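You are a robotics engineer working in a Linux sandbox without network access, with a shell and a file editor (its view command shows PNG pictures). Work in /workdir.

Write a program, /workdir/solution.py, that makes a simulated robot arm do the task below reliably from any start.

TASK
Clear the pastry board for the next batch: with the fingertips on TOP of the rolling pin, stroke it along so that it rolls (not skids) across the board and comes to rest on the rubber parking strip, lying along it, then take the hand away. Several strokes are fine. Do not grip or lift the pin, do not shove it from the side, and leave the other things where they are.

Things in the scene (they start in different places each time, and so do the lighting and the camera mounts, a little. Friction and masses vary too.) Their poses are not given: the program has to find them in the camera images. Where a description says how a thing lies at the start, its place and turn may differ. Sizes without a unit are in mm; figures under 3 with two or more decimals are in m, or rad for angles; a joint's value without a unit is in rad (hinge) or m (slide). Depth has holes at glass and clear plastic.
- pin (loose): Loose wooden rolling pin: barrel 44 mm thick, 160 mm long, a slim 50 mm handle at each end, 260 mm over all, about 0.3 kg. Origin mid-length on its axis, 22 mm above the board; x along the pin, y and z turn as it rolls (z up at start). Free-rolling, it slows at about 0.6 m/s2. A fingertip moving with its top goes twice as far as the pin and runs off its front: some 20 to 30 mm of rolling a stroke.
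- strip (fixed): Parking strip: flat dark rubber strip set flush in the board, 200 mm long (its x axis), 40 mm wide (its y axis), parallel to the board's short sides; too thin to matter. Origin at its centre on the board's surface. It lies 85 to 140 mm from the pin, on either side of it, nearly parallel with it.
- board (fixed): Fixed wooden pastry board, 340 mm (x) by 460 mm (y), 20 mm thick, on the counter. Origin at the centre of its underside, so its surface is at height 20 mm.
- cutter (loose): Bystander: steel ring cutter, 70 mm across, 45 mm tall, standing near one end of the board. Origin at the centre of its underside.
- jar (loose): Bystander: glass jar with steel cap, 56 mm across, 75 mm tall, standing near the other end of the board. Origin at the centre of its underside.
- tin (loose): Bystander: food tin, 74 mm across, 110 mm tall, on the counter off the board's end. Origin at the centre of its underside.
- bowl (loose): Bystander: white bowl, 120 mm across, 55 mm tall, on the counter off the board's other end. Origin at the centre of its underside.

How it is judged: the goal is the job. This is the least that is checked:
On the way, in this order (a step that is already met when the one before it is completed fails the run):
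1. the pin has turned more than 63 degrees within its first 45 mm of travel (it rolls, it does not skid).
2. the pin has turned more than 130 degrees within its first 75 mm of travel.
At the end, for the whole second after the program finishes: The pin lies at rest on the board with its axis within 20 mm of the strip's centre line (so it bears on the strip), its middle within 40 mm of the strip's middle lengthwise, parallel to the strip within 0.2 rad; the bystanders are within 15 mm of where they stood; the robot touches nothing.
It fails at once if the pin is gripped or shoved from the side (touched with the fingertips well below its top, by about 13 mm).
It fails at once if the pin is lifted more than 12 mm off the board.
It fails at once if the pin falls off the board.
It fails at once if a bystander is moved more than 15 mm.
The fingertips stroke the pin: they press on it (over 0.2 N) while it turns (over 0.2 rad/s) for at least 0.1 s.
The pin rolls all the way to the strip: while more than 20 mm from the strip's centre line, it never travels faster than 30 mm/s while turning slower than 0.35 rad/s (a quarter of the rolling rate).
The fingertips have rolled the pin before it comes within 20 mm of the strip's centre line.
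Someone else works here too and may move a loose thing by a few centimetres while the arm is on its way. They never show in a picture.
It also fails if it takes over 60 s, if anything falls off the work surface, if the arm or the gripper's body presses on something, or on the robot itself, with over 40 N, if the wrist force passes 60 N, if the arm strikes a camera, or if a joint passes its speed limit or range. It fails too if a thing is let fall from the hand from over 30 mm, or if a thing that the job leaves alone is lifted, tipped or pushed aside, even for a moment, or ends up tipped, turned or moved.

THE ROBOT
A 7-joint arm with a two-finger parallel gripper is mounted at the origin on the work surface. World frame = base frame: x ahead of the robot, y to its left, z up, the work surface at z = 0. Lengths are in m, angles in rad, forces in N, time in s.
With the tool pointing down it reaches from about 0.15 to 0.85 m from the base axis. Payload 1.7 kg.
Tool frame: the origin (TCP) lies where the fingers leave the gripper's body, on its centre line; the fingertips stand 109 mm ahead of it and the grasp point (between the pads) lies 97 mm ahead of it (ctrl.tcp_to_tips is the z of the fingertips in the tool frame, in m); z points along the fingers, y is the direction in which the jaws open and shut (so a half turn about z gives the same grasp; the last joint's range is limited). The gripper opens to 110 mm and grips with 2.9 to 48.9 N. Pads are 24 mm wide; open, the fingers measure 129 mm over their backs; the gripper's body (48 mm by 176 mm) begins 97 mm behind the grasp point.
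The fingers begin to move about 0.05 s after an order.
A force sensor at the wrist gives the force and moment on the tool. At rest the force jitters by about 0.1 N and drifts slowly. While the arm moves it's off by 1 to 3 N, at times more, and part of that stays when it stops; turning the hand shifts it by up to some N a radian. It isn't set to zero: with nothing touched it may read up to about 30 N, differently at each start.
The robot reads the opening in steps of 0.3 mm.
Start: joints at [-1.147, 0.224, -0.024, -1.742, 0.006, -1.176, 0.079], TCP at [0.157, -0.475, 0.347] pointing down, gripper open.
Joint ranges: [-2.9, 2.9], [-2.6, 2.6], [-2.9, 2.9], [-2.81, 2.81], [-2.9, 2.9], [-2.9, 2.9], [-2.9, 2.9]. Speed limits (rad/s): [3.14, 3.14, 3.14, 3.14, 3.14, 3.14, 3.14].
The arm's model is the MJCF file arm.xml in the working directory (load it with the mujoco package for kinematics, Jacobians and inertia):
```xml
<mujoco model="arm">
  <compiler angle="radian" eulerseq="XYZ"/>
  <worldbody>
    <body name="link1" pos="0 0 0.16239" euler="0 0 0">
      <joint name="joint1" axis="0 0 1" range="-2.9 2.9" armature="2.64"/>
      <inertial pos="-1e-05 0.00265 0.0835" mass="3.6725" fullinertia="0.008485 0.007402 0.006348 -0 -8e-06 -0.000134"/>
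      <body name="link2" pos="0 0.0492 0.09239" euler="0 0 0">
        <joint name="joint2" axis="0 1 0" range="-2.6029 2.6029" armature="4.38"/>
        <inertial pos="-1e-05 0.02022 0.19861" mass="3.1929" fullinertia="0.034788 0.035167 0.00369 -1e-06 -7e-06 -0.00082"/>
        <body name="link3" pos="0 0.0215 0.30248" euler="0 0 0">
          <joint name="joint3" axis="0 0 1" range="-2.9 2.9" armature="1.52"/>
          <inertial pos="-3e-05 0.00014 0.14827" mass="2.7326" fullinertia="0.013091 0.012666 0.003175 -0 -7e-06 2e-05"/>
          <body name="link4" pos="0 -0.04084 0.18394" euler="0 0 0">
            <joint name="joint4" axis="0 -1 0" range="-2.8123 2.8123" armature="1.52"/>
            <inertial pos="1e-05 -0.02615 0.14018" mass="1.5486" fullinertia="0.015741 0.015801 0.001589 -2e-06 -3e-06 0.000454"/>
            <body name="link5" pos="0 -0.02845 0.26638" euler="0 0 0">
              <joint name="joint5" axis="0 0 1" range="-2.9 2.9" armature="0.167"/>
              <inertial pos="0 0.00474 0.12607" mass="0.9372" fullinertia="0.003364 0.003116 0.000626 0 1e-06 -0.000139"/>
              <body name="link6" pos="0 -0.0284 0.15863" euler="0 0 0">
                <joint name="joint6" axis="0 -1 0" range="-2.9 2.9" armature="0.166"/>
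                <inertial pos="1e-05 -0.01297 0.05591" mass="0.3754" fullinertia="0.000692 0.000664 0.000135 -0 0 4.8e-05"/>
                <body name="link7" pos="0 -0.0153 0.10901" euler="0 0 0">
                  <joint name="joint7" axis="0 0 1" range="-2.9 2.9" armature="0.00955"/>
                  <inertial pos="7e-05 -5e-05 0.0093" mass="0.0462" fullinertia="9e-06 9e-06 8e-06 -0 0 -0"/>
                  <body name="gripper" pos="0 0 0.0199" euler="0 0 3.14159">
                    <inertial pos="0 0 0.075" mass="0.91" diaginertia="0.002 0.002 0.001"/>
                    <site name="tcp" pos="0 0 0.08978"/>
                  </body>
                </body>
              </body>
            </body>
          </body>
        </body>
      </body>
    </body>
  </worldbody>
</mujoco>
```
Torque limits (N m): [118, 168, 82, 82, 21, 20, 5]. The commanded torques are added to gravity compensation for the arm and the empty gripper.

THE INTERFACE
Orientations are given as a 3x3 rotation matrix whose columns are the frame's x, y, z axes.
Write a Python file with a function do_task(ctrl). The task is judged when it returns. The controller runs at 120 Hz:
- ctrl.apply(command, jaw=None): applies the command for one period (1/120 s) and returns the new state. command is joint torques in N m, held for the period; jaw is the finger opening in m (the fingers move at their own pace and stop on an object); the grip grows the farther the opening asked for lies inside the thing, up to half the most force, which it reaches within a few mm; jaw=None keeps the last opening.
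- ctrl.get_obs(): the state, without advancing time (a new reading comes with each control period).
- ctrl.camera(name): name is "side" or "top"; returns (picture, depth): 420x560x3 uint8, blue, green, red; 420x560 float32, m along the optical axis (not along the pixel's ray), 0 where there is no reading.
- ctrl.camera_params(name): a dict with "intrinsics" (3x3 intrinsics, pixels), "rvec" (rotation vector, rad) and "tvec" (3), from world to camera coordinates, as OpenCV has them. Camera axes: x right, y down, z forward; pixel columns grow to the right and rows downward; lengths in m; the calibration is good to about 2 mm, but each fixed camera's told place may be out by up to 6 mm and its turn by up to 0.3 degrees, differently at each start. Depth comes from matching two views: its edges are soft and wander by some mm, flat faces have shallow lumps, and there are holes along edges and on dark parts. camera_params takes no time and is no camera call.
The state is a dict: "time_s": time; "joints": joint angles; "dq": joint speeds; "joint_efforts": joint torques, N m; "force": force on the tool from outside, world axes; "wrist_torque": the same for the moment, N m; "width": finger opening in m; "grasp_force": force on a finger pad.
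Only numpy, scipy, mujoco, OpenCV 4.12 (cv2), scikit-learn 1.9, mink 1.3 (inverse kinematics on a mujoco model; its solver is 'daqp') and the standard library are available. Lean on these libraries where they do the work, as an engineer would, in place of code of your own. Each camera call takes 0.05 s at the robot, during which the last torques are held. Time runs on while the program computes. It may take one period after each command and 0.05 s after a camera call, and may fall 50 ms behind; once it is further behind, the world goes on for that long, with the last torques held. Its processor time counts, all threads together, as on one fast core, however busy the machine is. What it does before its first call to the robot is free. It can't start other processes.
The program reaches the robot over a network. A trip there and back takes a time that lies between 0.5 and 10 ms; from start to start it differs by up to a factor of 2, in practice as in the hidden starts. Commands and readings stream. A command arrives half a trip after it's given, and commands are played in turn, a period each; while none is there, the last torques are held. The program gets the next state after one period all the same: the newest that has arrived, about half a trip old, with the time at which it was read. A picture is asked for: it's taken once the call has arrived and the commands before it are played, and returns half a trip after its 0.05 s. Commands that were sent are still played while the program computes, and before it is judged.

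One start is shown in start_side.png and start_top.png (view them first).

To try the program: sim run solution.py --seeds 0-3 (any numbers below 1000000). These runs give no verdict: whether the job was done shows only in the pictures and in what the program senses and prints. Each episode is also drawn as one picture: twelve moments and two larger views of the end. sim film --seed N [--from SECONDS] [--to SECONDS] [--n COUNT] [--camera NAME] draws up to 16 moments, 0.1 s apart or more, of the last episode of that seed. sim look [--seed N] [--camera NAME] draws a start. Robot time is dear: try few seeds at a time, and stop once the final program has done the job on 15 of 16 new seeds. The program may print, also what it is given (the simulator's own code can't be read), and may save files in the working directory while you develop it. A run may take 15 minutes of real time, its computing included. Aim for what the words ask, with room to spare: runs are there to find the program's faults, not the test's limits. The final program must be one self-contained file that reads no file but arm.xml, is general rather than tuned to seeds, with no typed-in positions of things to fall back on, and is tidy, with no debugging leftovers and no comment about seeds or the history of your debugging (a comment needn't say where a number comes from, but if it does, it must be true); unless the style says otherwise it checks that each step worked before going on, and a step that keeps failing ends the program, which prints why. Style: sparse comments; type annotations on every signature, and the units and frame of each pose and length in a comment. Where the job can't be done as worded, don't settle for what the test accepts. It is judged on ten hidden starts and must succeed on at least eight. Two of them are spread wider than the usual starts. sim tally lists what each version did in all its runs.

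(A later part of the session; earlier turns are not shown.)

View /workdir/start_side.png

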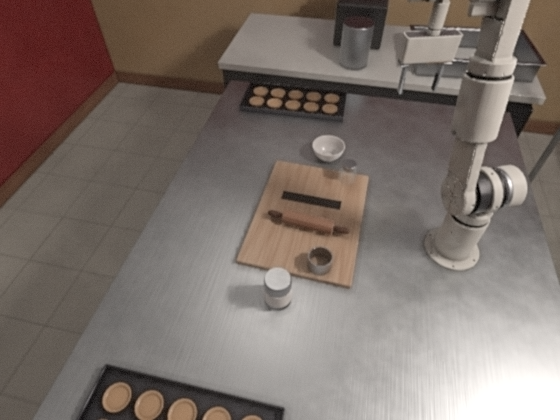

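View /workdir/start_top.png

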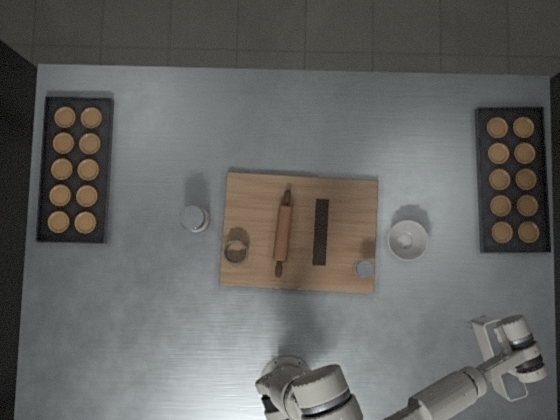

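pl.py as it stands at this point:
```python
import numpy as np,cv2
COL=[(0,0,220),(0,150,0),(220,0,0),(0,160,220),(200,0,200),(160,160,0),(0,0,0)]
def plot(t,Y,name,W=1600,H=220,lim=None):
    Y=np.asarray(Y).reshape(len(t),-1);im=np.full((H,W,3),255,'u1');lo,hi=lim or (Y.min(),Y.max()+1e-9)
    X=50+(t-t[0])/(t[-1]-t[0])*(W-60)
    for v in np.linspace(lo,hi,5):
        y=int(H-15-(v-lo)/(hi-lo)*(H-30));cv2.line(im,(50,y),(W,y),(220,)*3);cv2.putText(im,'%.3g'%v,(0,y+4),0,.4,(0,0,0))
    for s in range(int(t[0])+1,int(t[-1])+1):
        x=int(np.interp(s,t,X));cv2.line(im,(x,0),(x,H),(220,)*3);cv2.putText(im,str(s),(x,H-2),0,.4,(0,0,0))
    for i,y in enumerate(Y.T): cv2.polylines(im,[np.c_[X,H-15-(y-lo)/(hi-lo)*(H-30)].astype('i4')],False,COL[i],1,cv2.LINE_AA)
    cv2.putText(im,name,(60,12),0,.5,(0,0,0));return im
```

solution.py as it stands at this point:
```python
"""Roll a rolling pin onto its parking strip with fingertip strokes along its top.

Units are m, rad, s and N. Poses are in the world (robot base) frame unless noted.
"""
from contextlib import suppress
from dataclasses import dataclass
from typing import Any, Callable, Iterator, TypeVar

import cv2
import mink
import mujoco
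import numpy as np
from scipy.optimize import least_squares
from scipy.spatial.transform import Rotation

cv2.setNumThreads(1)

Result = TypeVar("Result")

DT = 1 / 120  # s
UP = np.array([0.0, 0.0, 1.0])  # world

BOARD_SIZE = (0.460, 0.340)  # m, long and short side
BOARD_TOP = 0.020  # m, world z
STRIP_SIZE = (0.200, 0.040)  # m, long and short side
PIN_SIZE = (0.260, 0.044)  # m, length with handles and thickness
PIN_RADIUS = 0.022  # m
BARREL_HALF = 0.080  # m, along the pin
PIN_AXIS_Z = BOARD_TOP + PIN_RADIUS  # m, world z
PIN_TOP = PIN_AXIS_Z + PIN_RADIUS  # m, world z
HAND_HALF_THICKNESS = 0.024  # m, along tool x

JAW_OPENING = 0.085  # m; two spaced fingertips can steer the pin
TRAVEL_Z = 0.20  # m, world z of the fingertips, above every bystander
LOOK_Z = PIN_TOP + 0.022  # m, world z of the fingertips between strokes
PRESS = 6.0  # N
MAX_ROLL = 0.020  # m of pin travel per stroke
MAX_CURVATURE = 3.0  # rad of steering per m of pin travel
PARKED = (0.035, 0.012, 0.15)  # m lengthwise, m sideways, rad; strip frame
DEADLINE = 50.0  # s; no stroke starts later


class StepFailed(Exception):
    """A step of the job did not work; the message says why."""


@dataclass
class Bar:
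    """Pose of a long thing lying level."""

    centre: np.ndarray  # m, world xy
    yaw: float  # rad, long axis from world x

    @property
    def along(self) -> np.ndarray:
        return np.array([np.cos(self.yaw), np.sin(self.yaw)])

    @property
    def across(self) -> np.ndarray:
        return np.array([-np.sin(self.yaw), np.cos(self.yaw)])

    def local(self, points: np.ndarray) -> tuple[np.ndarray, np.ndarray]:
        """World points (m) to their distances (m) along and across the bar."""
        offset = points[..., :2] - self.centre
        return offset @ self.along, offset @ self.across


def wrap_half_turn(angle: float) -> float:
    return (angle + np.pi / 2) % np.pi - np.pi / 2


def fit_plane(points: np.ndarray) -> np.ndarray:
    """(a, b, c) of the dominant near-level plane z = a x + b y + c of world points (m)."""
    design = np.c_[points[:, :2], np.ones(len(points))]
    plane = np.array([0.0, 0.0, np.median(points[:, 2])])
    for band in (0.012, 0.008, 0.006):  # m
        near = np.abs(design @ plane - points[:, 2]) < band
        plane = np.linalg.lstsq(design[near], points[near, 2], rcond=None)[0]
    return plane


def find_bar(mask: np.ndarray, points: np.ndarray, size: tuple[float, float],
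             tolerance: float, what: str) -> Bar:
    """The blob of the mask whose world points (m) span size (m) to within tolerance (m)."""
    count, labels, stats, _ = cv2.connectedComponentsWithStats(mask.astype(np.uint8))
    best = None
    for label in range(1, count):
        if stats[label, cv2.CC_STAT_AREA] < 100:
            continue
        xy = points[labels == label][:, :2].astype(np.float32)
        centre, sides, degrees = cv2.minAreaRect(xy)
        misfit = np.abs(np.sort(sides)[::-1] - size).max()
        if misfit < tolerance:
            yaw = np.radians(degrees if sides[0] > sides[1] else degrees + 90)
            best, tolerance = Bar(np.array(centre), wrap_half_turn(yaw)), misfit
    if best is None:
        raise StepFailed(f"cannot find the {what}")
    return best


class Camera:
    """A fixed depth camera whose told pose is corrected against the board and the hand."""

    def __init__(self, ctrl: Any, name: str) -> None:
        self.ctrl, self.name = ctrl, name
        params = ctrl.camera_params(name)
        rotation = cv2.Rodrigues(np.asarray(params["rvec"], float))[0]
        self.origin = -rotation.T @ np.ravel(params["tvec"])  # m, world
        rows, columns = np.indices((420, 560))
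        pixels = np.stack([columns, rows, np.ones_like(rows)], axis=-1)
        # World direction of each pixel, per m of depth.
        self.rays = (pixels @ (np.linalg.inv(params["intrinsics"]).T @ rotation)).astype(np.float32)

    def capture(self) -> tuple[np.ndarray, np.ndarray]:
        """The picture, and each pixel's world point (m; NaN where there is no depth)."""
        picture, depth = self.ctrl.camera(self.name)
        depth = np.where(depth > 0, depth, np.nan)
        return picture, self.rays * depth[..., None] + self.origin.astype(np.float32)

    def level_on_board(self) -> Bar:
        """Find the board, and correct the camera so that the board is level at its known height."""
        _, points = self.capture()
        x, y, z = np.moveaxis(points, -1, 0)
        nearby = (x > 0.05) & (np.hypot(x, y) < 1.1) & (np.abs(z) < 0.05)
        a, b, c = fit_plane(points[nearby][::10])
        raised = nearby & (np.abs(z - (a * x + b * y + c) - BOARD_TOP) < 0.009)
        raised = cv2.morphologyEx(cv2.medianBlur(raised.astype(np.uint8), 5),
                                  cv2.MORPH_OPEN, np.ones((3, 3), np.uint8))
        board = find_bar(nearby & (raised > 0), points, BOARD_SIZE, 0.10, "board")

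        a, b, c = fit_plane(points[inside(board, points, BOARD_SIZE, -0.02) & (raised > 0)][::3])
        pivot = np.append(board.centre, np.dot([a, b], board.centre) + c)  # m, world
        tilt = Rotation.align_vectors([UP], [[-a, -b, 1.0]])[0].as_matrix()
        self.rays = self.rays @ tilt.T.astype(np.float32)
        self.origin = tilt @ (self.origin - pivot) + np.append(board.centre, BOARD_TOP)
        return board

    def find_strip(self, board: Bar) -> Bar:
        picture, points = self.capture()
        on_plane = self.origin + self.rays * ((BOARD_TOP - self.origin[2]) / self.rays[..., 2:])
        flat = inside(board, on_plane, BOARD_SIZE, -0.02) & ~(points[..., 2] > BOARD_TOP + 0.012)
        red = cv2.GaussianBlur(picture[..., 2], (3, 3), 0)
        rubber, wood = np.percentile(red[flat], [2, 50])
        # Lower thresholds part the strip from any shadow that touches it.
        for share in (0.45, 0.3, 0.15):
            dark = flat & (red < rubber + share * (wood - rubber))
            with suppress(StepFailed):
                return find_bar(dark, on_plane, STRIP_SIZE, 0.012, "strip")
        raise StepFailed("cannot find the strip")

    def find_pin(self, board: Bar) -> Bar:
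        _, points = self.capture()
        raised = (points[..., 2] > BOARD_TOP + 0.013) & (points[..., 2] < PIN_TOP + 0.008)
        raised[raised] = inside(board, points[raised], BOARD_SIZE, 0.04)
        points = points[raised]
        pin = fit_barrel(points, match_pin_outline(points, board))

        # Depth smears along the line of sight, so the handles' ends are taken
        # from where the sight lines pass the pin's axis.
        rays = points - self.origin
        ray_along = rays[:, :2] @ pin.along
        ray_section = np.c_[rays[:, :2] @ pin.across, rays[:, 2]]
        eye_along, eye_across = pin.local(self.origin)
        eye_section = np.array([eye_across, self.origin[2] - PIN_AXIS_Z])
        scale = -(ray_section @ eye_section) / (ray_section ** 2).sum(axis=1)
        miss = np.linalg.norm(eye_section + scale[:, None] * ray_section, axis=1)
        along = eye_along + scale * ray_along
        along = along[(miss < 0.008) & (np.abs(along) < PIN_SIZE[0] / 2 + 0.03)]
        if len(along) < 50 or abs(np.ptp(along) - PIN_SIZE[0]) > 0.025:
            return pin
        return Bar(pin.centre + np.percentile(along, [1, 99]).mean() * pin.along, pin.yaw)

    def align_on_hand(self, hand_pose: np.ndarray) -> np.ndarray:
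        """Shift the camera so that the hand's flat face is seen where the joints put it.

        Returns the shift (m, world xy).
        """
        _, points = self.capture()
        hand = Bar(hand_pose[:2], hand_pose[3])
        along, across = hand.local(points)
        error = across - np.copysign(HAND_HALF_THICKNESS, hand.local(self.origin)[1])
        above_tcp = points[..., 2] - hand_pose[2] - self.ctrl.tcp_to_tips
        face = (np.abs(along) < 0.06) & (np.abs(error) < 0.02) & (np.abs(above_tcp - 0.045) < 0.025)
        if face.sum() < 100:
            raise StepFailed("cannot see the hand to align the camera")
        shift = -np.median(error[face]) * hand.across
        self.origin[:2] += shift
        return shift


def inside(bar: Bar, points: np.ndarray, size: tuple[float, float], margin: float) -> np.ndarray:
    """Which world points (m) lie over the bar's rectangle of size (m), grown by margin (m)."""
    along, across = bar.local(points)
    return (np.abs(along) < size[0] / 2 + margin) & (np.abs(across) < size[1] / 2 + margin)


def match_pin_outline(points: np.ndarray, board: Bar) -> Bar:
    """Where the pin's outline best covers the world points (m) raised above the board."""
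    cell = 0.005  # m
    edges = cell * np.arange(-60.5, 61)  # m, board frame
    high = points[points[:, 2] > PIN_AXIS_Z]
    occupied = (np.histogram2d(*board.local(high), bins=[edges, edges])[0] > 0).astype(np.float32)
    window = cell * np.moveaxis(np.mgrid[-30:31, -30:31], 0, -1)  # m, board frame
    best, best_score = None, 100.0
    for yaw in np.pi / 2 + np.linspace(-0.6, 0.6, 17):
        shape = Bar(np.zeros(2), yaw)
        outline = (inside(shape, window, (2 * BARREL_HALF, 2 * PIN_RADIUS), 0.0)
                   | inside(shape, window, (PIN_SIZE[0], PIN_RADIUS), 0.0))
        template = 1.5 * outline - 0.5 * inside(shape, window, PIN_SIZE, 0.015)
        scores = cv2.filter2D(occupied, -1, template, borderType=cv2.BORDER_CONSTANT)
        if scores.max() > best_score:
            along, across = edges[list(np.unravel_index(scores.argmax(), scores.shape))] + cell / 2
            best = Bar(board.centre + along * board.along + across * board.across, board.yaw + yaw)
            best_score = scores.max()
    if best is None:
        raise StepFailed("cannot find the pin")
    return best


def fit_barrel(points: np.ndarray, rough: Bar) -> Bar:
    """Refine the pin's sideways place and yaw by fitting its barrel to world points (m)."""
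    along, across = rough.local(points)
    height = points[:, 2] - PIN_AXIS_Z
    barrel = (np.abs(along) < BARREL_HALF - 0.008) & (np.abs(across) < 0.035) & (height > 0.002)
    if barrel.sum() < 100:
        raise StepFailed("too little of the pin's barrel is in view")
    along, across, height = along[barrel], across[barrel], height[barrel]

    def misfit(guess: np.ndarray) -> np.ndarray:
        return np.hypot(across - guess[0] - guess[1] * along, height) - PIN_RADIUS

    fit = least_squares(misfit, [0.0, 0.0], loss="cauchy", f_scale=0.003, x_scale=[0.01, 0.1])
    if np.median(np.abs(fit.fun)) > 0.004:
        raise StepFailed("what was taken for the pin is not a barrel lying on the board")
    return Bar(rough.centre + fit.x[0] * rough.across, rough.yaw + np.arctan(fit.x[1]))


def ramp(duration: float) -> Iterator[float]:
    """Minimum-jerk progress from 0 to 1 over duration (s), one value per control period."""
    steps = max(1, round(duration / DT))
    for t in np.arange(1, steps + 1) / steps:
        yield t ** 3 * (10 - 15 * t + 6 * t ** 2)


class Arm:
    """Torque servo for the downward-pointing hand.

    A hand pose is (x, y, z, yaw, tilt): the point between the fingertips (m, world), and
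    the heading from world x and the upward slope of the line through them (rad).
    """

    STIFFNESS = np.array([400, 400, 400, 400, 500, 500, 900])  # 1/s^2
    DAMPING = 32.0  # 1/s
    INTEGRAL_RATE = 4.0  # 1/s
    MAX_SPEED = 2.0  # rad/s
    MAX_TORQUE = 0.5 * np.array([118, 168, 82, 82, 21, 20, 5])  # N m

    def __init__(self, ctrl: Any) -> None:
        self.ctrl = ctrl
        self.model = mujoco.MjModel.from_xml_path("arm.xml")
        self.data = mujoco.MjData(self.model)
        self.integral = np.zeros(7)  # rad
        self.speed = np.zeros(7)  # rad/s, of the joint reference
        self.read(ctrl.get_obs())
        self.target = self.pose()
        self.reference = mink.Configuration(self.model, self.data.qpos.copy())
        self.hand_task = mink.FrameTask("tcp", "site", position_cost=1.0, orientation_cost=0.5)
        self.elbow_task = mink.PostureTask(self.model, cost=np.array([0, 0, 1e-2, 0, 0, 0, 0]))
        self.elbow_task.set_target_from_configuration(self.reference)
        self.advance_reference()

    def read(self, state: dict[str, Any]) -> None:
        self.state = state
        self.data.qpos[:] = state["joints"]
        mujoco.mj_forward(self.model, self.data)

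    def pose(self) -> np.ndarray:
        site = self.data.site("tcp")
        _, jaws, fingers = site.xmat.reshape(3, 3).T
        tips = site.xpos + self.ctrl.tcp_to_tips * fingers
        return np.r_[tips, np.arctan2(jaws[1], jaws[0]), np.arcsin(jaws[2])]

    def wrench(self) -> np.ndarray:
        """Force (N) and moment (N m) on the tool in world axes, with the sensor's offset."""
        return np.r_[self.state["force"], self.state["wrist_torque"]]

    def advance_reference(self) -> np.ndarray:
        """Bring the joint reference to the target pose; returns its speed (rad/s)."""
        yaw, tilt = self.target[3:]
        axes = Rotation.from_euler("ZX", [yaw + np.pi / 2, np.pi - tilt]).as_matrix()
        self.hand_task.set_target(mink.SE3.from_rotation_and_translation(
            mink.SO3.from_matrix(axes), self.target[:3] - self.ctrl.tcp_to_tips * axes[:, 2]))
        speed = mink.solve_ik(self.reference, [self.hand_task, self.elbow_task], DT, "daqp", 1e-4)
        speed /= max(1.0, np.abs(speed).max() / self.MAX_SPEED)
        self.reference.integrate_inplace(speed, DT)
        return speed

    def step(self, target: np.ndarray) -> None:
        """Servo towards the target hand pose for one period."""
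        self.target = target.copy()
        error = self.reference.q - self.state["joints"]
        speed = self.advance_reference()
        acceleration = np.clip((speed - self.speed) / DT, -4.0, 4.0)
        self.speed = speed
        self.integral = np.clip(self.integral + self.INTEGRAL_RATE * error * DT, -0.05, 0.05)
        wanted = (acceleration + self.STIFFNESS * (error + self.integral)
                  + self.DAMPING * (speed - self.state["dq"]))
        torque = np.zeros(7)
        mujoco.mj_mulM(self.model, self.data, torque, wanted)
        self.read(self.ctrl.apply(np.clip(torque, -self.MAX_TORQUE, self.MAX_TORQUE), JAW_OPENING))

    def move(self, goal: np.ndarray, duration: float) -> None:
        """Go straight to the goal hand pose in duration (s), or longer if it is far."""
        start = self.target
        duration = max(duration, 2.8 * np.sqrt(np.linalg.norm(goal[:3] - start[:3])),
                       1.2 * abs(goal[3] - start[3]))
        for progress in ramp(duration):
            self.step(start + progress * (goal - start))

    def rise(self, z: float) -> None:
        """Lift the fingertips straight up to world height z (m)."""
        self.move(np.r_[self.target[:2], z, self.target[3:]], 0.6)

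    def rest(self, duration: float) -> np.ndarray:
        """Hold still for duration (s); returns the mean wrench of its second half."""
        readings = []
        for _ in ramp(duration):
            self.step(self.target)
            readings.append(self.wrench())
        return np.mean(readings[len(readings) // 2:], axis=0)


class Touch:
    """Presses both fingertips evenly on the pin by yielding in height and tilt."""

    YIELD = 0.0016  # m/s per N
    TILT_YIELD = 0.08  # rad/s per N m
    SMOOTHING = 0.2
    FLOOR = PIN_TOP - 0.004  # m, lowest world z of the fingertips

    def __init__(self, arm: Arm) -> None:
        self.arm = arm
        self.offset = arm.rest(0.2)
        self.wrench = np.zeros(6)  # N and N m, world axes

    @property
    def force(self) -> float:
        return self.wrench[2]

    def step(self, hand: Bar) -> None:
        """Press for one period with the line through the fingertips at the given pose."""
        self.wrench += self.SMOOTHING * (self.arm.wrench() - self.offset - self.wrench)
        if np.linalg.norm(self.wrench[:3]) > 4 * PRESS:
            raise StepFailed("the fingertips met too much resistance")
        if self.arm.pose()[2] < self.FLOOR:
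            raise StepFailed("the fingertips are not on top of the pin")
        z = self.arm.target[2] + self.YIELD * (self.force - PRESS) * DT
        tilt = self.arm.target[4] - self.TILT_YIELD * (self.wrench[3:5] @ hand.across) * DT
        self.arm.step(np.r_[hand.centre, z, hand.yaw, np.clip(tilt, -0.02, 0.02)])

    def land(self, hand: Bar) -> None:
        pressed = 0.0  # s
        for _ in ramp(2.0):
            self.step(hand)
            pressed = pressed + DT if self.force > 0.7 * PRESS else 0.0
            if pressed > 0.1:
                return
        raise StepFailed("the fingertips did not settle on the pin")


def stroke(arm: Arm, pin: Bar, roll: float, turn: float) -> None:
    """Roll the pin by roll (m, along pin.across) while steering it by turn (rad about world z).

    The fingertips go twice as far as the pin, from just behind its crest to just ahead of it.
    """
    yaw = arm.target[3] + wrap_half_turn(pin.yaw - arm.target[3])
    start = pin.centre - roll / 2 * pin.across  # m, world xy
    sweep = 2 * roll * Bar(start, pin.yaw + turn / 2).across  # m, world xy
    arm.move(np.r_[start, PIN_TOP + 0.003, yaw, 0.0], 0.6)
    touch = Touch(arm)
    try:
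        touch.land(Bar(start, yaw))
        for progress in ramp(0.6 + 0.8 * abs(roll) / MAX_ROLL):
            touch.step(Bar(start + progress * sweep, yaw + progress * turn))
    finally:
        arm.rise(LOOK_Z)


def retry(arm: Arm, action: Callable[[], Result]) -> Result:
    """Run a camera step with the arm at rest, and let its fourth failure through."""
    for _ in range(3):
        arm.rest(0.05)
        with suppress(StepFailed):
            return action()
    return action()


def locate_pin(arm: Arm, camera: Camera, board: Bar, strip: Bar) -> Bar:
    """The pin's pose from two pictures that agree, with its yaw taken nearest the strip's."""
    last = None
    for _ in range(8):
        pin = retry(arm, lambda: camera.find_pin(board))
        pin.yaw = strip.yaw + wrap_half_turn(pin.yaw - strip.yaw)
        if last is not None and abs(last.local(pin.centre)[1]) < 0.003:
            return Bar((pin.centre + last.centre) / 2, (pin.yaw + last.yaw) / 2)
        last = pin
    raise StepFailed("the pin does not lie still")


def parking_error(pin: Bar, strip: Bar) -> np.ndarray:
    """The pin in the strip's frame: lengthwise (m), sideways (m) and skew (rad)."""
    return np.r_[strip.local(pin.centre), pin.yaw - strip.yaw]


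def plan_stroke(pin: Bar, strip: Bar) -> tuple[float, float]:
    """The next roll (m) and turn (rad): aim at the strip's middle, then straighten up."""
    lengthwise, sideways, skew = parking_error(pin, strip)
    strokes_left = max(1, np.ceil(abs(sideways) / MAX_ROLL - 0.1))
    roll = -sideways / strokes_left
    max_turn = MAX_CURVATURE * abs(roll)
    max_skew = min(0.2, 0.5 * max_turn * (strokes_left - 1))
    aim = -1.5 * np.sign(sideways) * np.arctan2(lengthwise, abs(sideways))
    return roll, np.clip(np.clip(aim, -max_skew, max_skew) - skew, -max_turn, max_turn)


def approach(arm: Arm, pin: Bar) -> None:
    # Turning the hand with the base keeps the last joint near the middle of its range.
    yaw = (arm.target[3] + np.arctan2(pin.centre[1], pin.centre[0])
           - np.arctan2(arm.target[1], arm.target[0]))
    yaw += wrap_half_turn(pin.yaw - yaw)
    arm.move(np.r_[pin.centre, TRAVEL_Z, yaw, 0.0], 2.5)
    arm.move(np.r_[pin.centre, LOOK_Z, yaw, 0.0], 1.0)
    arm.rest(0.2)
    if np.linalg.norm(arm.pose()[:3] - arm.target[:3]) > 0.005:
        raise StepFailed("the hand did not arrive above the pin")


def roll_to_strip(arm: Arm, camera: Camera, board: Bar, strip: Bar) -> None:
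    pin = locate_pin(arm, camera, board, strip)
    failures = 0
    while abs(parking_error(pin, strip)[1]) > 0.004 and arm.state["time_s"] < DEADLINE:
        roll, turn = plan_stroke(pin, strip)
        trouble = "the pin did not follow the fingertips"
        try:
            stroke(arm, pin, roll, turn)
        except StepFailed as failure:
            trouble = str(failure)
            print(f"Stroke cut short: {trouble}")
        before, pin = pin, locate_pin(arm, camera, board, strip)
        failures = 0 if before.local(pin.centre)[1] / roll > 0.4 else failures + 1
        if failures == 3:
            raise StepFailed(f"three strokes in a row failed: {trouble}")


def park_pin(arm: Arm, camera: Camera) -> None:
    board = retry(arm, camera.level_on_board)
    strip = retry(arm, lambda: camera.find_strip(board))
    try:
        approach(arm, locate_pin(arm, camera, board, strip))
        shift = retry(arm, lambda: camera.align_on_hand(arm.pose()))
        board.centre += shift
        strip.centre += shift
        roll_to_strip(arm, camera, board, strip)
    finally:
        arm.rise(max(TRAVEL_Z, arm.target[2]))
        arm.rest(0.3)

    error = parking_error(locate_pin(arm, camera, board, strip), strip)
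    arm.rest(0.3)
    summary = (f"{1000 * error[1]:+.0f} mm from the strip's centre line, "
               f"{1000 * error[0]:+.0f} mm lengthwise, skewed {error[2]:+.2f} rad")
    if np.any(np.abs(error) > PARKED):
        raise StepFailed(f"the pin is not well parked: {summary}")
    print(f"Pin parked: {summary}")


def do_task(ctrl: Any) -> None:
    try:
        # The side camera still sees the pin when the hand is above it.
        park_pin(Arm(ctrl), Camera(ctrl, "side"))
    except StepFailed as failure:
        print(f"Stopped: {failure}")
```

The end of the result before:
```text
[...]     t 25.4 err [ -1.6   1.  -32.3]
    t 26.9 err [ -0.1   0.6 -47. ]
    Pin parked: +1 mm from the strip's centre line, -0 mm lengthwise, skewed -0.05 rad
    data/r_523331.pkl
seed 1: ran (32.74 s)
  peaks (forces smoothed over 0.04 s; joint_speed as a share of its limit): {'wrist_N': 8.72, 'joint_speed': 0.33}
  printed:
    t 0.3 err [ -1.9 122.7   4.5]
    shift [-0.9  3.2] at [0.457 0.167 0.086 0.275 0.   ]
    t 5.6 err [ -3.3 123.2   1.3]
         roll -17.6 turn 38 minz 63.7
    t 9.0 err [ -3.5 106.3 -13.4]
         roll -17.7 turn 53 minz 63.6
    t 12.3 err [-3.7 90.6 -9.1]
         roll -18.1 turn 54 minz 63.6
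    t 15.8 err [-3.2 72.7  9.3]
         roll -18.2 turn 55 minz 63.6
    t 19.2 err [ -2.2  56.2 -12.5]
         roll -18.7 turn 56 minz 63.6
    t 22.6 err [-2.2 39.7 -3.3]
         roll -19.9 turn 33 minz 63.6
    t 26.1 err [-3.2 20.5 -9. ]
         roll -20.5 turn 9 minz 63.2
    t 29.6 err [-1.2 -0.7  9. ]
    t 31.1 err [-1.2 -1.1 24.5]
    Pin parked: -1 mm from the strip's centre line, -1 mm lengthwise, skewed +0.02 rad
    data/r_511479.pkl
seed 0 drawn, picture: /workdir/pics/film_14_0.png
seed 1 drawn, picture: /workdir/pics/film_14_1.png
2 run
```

```bash
cd /workdir; cat > v3.py <<'E'
from pl import *;import pickle,sys,solution as S
L,ev=pickle.load(open(sys.argv[1],'rb'));k=int(sys.argv[2]);ev=ev[k:k+3];b=S.Bar(ev[0][2],ev[0][3])
w=L[:,11:17]-L[ev[0][0]+80:ev[0][0]+94,11:17].mean(0);s=slice(ev[0][0],ev[-1][1]);L=L[s];w=w[s];t=L[:,0]
cv2.imwrite('b.png',np.vstack([plot(t,np.c_[b.local(L[:,1:3])[1],b.local(L[:,6:8])[1]]*1e3,'across'),plot(t,np.c_[w[:,:2]@b.along,w[:,:2]@b.across,w[:,2]],'F along across z'),plot(t,np.c_[w[:,3:5]@b.along,w[:,3:5]@b.across,w[:,5]],'M'),plot(t,L[:,[3,8]]*1e3,'z',lim=(60,68)),plot(t,L[:,[4,9]],'yaw'),plot(t,L[:,[5,10]],'tilt')]))
E
python v3.py data/r_511479.pkl 4
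```

View /workdir/b.png

View /workdir/pics/film_14_1.png

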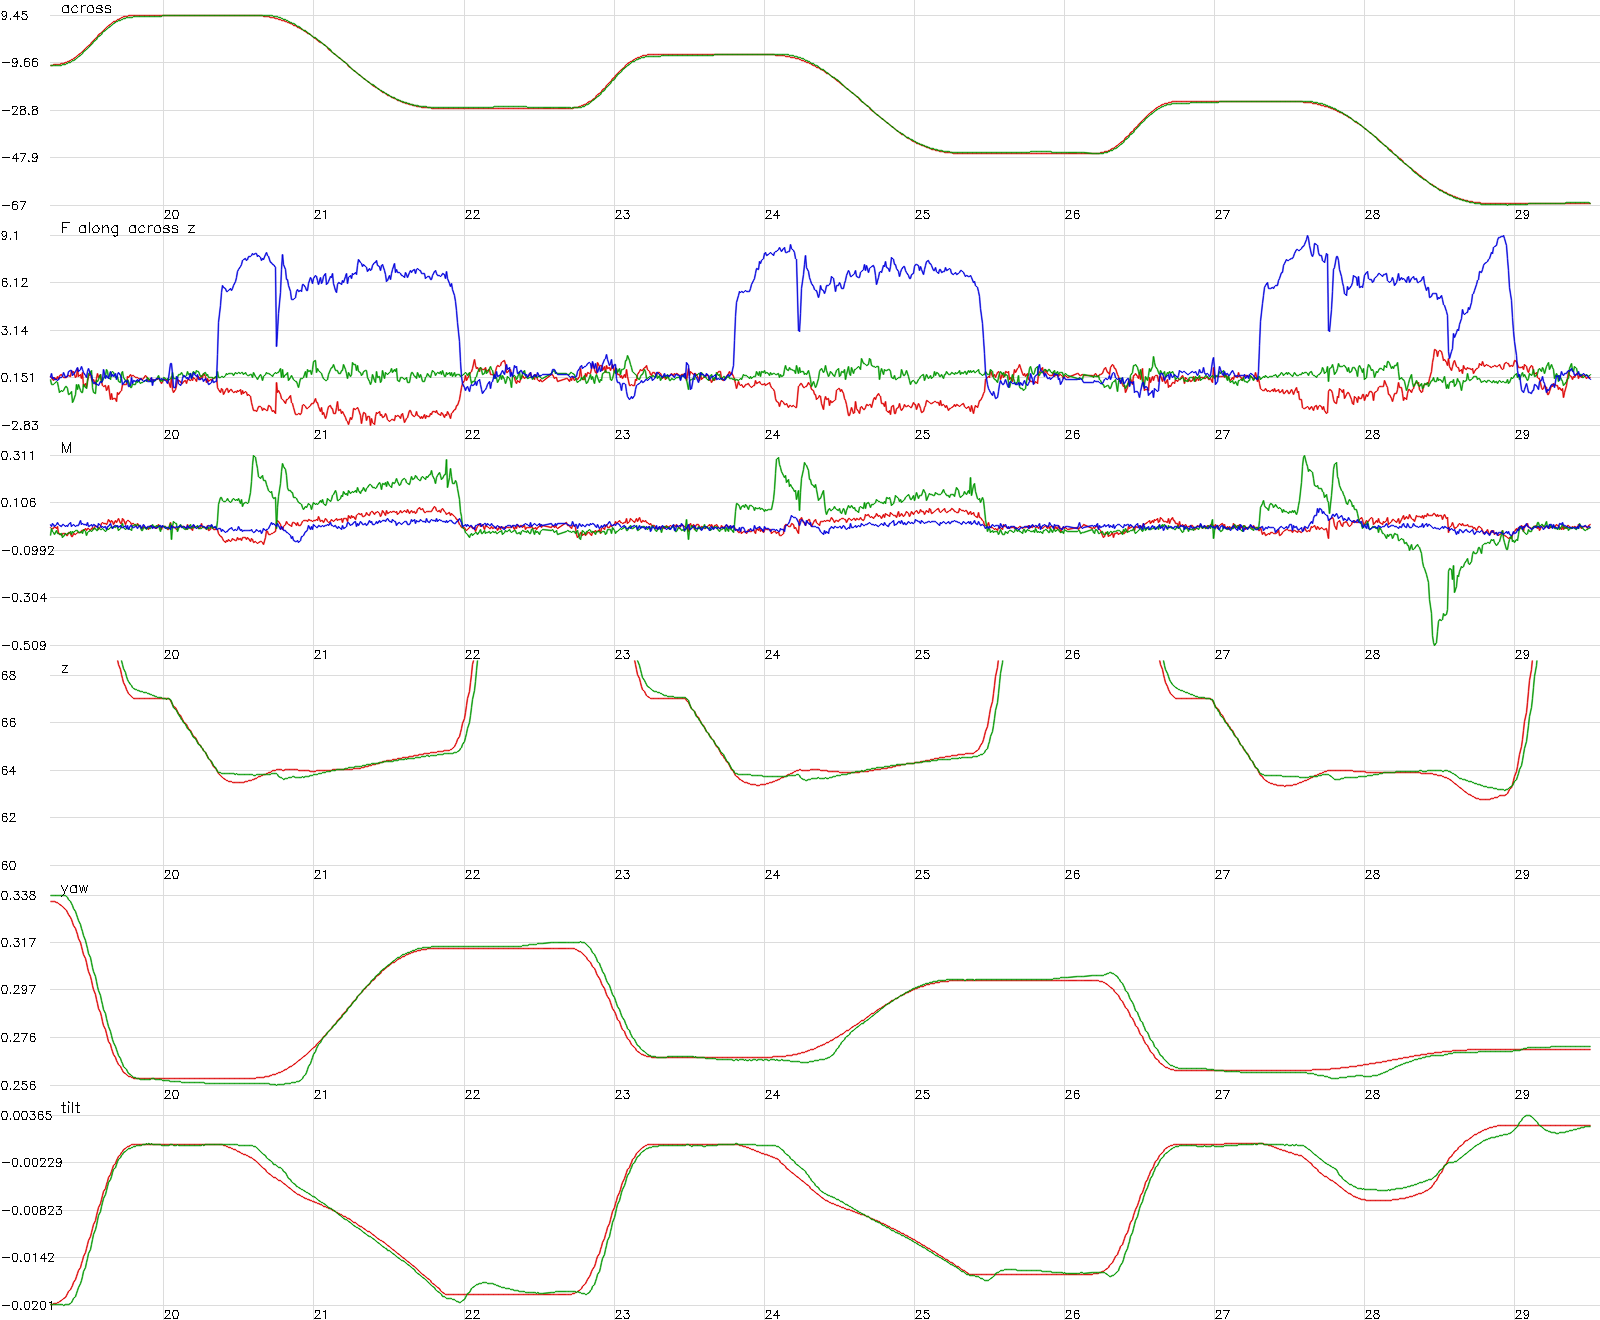

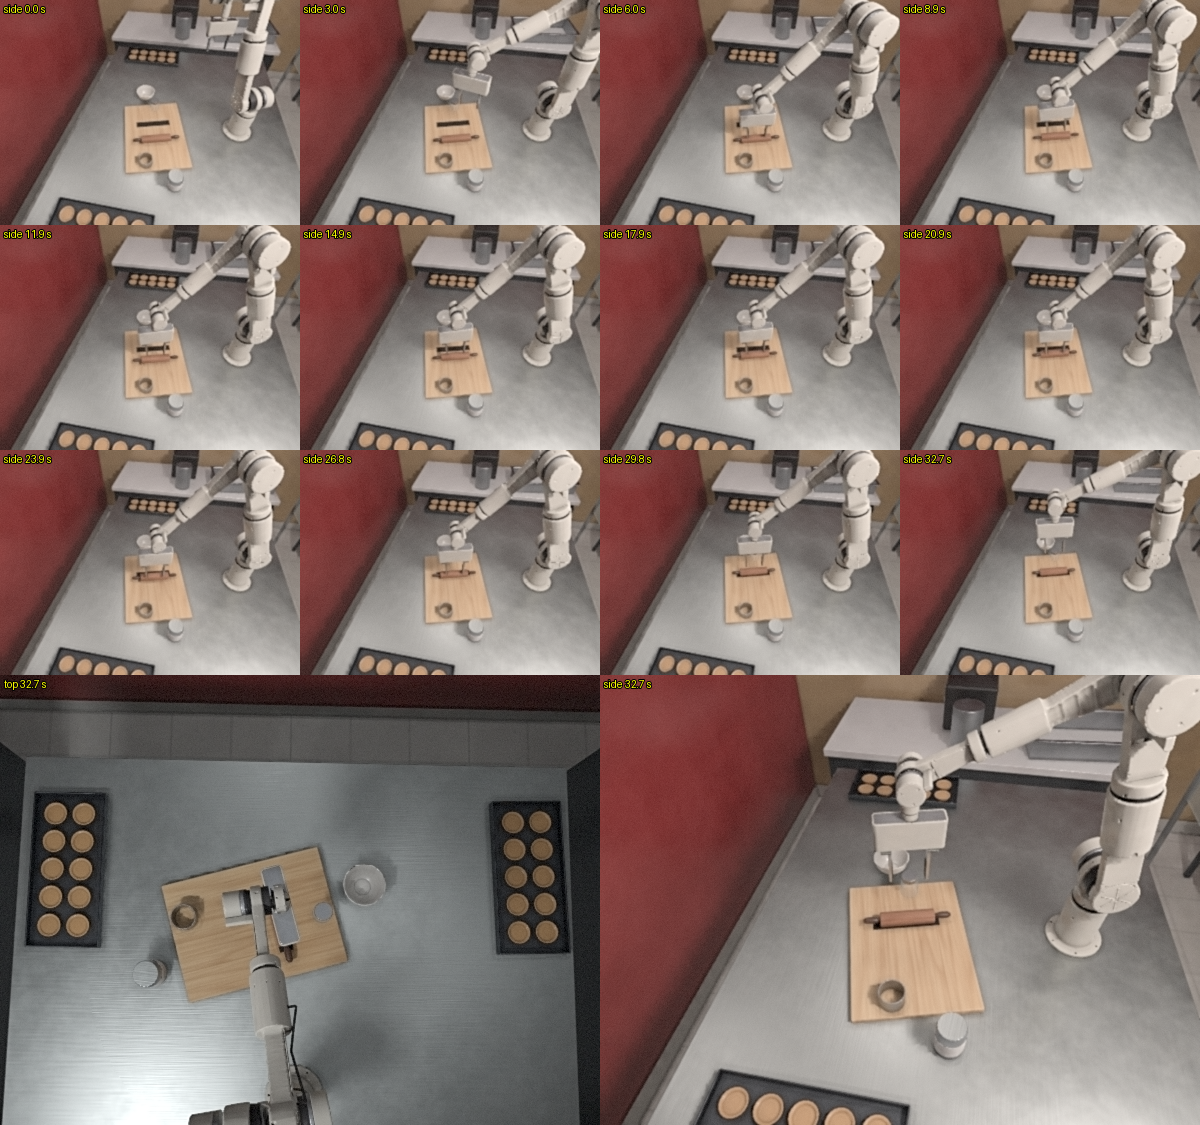

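```bash
cd /workdir; python - <<'E'
s=open('solution.py').read()
def R(a,b):
    global s
    assert a in s,a
    s=s.replace(a,b)
R('''(x, y, z, yaw, tilt): the point between the fingertips (m, world), and
    the heading from world x and the upward slope of the line through them (rad).''','''(x, y, z, yaw): the point between the fingertips (m, world) and the
    heading of the line through them (rad from world x).''')
R(", np.arcsin(jaws[2])]","]")
R('''        yaw, tilt = self.target[3:]
        axes = Rotation.from_euler("ZX", [yaw + np.pi / 2, np.pi - tilt])''','''        axes = Rotation.from_euler("ZX", [self.target[3] + np.pi / 2, np.pi])''')
R("z, self.target[3:]]","z, self.target[3]]")
R("Presses both fingertips evenly on the pin by yielding in height and tilt.","Keeps the fingertips pressed on the pin by yielding in height.")
R("    TILT_YIELD = 0.08  # rad/s per N m\n","")
R("        tilt = self.arm.target[4] - self.TILT_YIELD * (self.wrench[3:5] @ hand.across) * DT\n","")
R(", np.clip(tilt, -0.02, 0.02)]","]")
R("yaw, 0.0]","yaw]")
R('''    def wrench(self) -> np.ndarray:
        """Force (N) and moment (N m) on the tool in world axes, with the sensor's offset."""
        return np.r_[self.state["force"], self.state["wrist_torque"]]

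''','')
R("the mean wrench of its second half","the mean force (N, world) of its second half")
R("self.wrench())",'self.state["force"])')
R('''        self.wrench = np.zeros(6)  # N and N m, world axes

    @property
    def force(self) -> float:
        return self.wrench[2]
''','''        self.force = np.zeros(3)  # N, world axes
''')
R("self.wrench += self.SMOOTHING * (self.arm.wrench() - self.offset - self.wrench)",'self.force += self.SMOOTHING * (self.arm.state["force"] - self.offset - self.force)')
R("self.wrench[:3]","self.force")
R("(self.force - PRESS)","(self.force[2] - PRESS)")
R("self.force > 0.7","self.force[2] > 0.7")
open('solution.py','w').write(s)
E
cat solution.py hook.py | sed 's/strip.centre += shift/strip.centre += shift+0.04*strip.along/' > dev.py; sim run dev.py --seeds 2-3
```

```text
seed 2: stopped at 0.01 s: the program stopped with an error, or used up its computing time (0.01 s)
  peaks (forces smoothed over 0.04 s; joint_speed as a share of its limit): {'wrist_N': 0.0, 'joint_speed': 0.0}
  printed:
    Traceback (most recent call last):
      File "/workdir/dev.py", line 495, in do_task
        _do(ctrl)
        ~~~^^^^^^
      File "/workdir/dev.py", line 469, in do_task
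        park_pin(Arm(ctrl), Camera(ctrl, "side"))
        ~~~~~~~~^^^^^^^^^^^^^^^^^^^^^^^^^^^^^^^^^
      File "/workdir/dev.py", line 445, in park_pin
        board = retry(arm, camera.level_on_board)
      File "/workdir/dev.py", line 381, in retry
        arm.rest(0.05)
        ~~~~~~~~^^^^^^
      File "/workdir/dev.py", line 323, in rest
        self.step(self.target)
        ~~~~~~~~~^^^^^^^^^^^^^
      File "/workdir/dev.py", line 479, in step
        st(a,t); log.append(np.r_[a.state['time_s'],t,a.pose(),a.wrench(),a.state['joints']])
                                                               ^^^^^^^^
    AttributeError: 'Arm' object has no attribute 'wrench'
seed 3: stopped at 0.01 s: the program stopped with an error, or used up its computing time (0.01 s)
  peaks (forces smoothed over 0.04 s; joint_speed as a share of its limit): {'wrist_N': 0.0, 'joint_speed': 0.0}
  printed:
    Traceback (most recent call last):
      File "/workdir/dev.py", line 495, in do_task
        _do(ctrl)
        ~~~^^^^^^
      File "/workdir/dev.py", line 469, in do_task
        park_pin(Arm(ctrl), Camera(ctrl, "side"))
        ~~~~~~~~^^^^^^^^^^^^^^^^^^^^^^^^^^^^^^^^^
      File "/workdir/dev.py", line 445, in park_pin
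        board = retry(arm, camera.level_on_board)
      File "/workdir/dev.py", line 381, in retry
        arm.rest(0.05)
        ~~~~~~~~^^^^^^
      File "/workdir/dev.py", line 323, in rest
        self.step(self.target)
        ~~~~~~~~~^^^^^^^^^^^^^
      File "/workdir/dev.py", line 479, in step
        st(a,t); log.append(np.r_[a.state['time_s'],t,a.pose(),a.wrench(),a.state['joints']])
                                                               ^^^^^^^^
    AttributeError: 'Arm' object has no attribute 'wrench'
2 run
```

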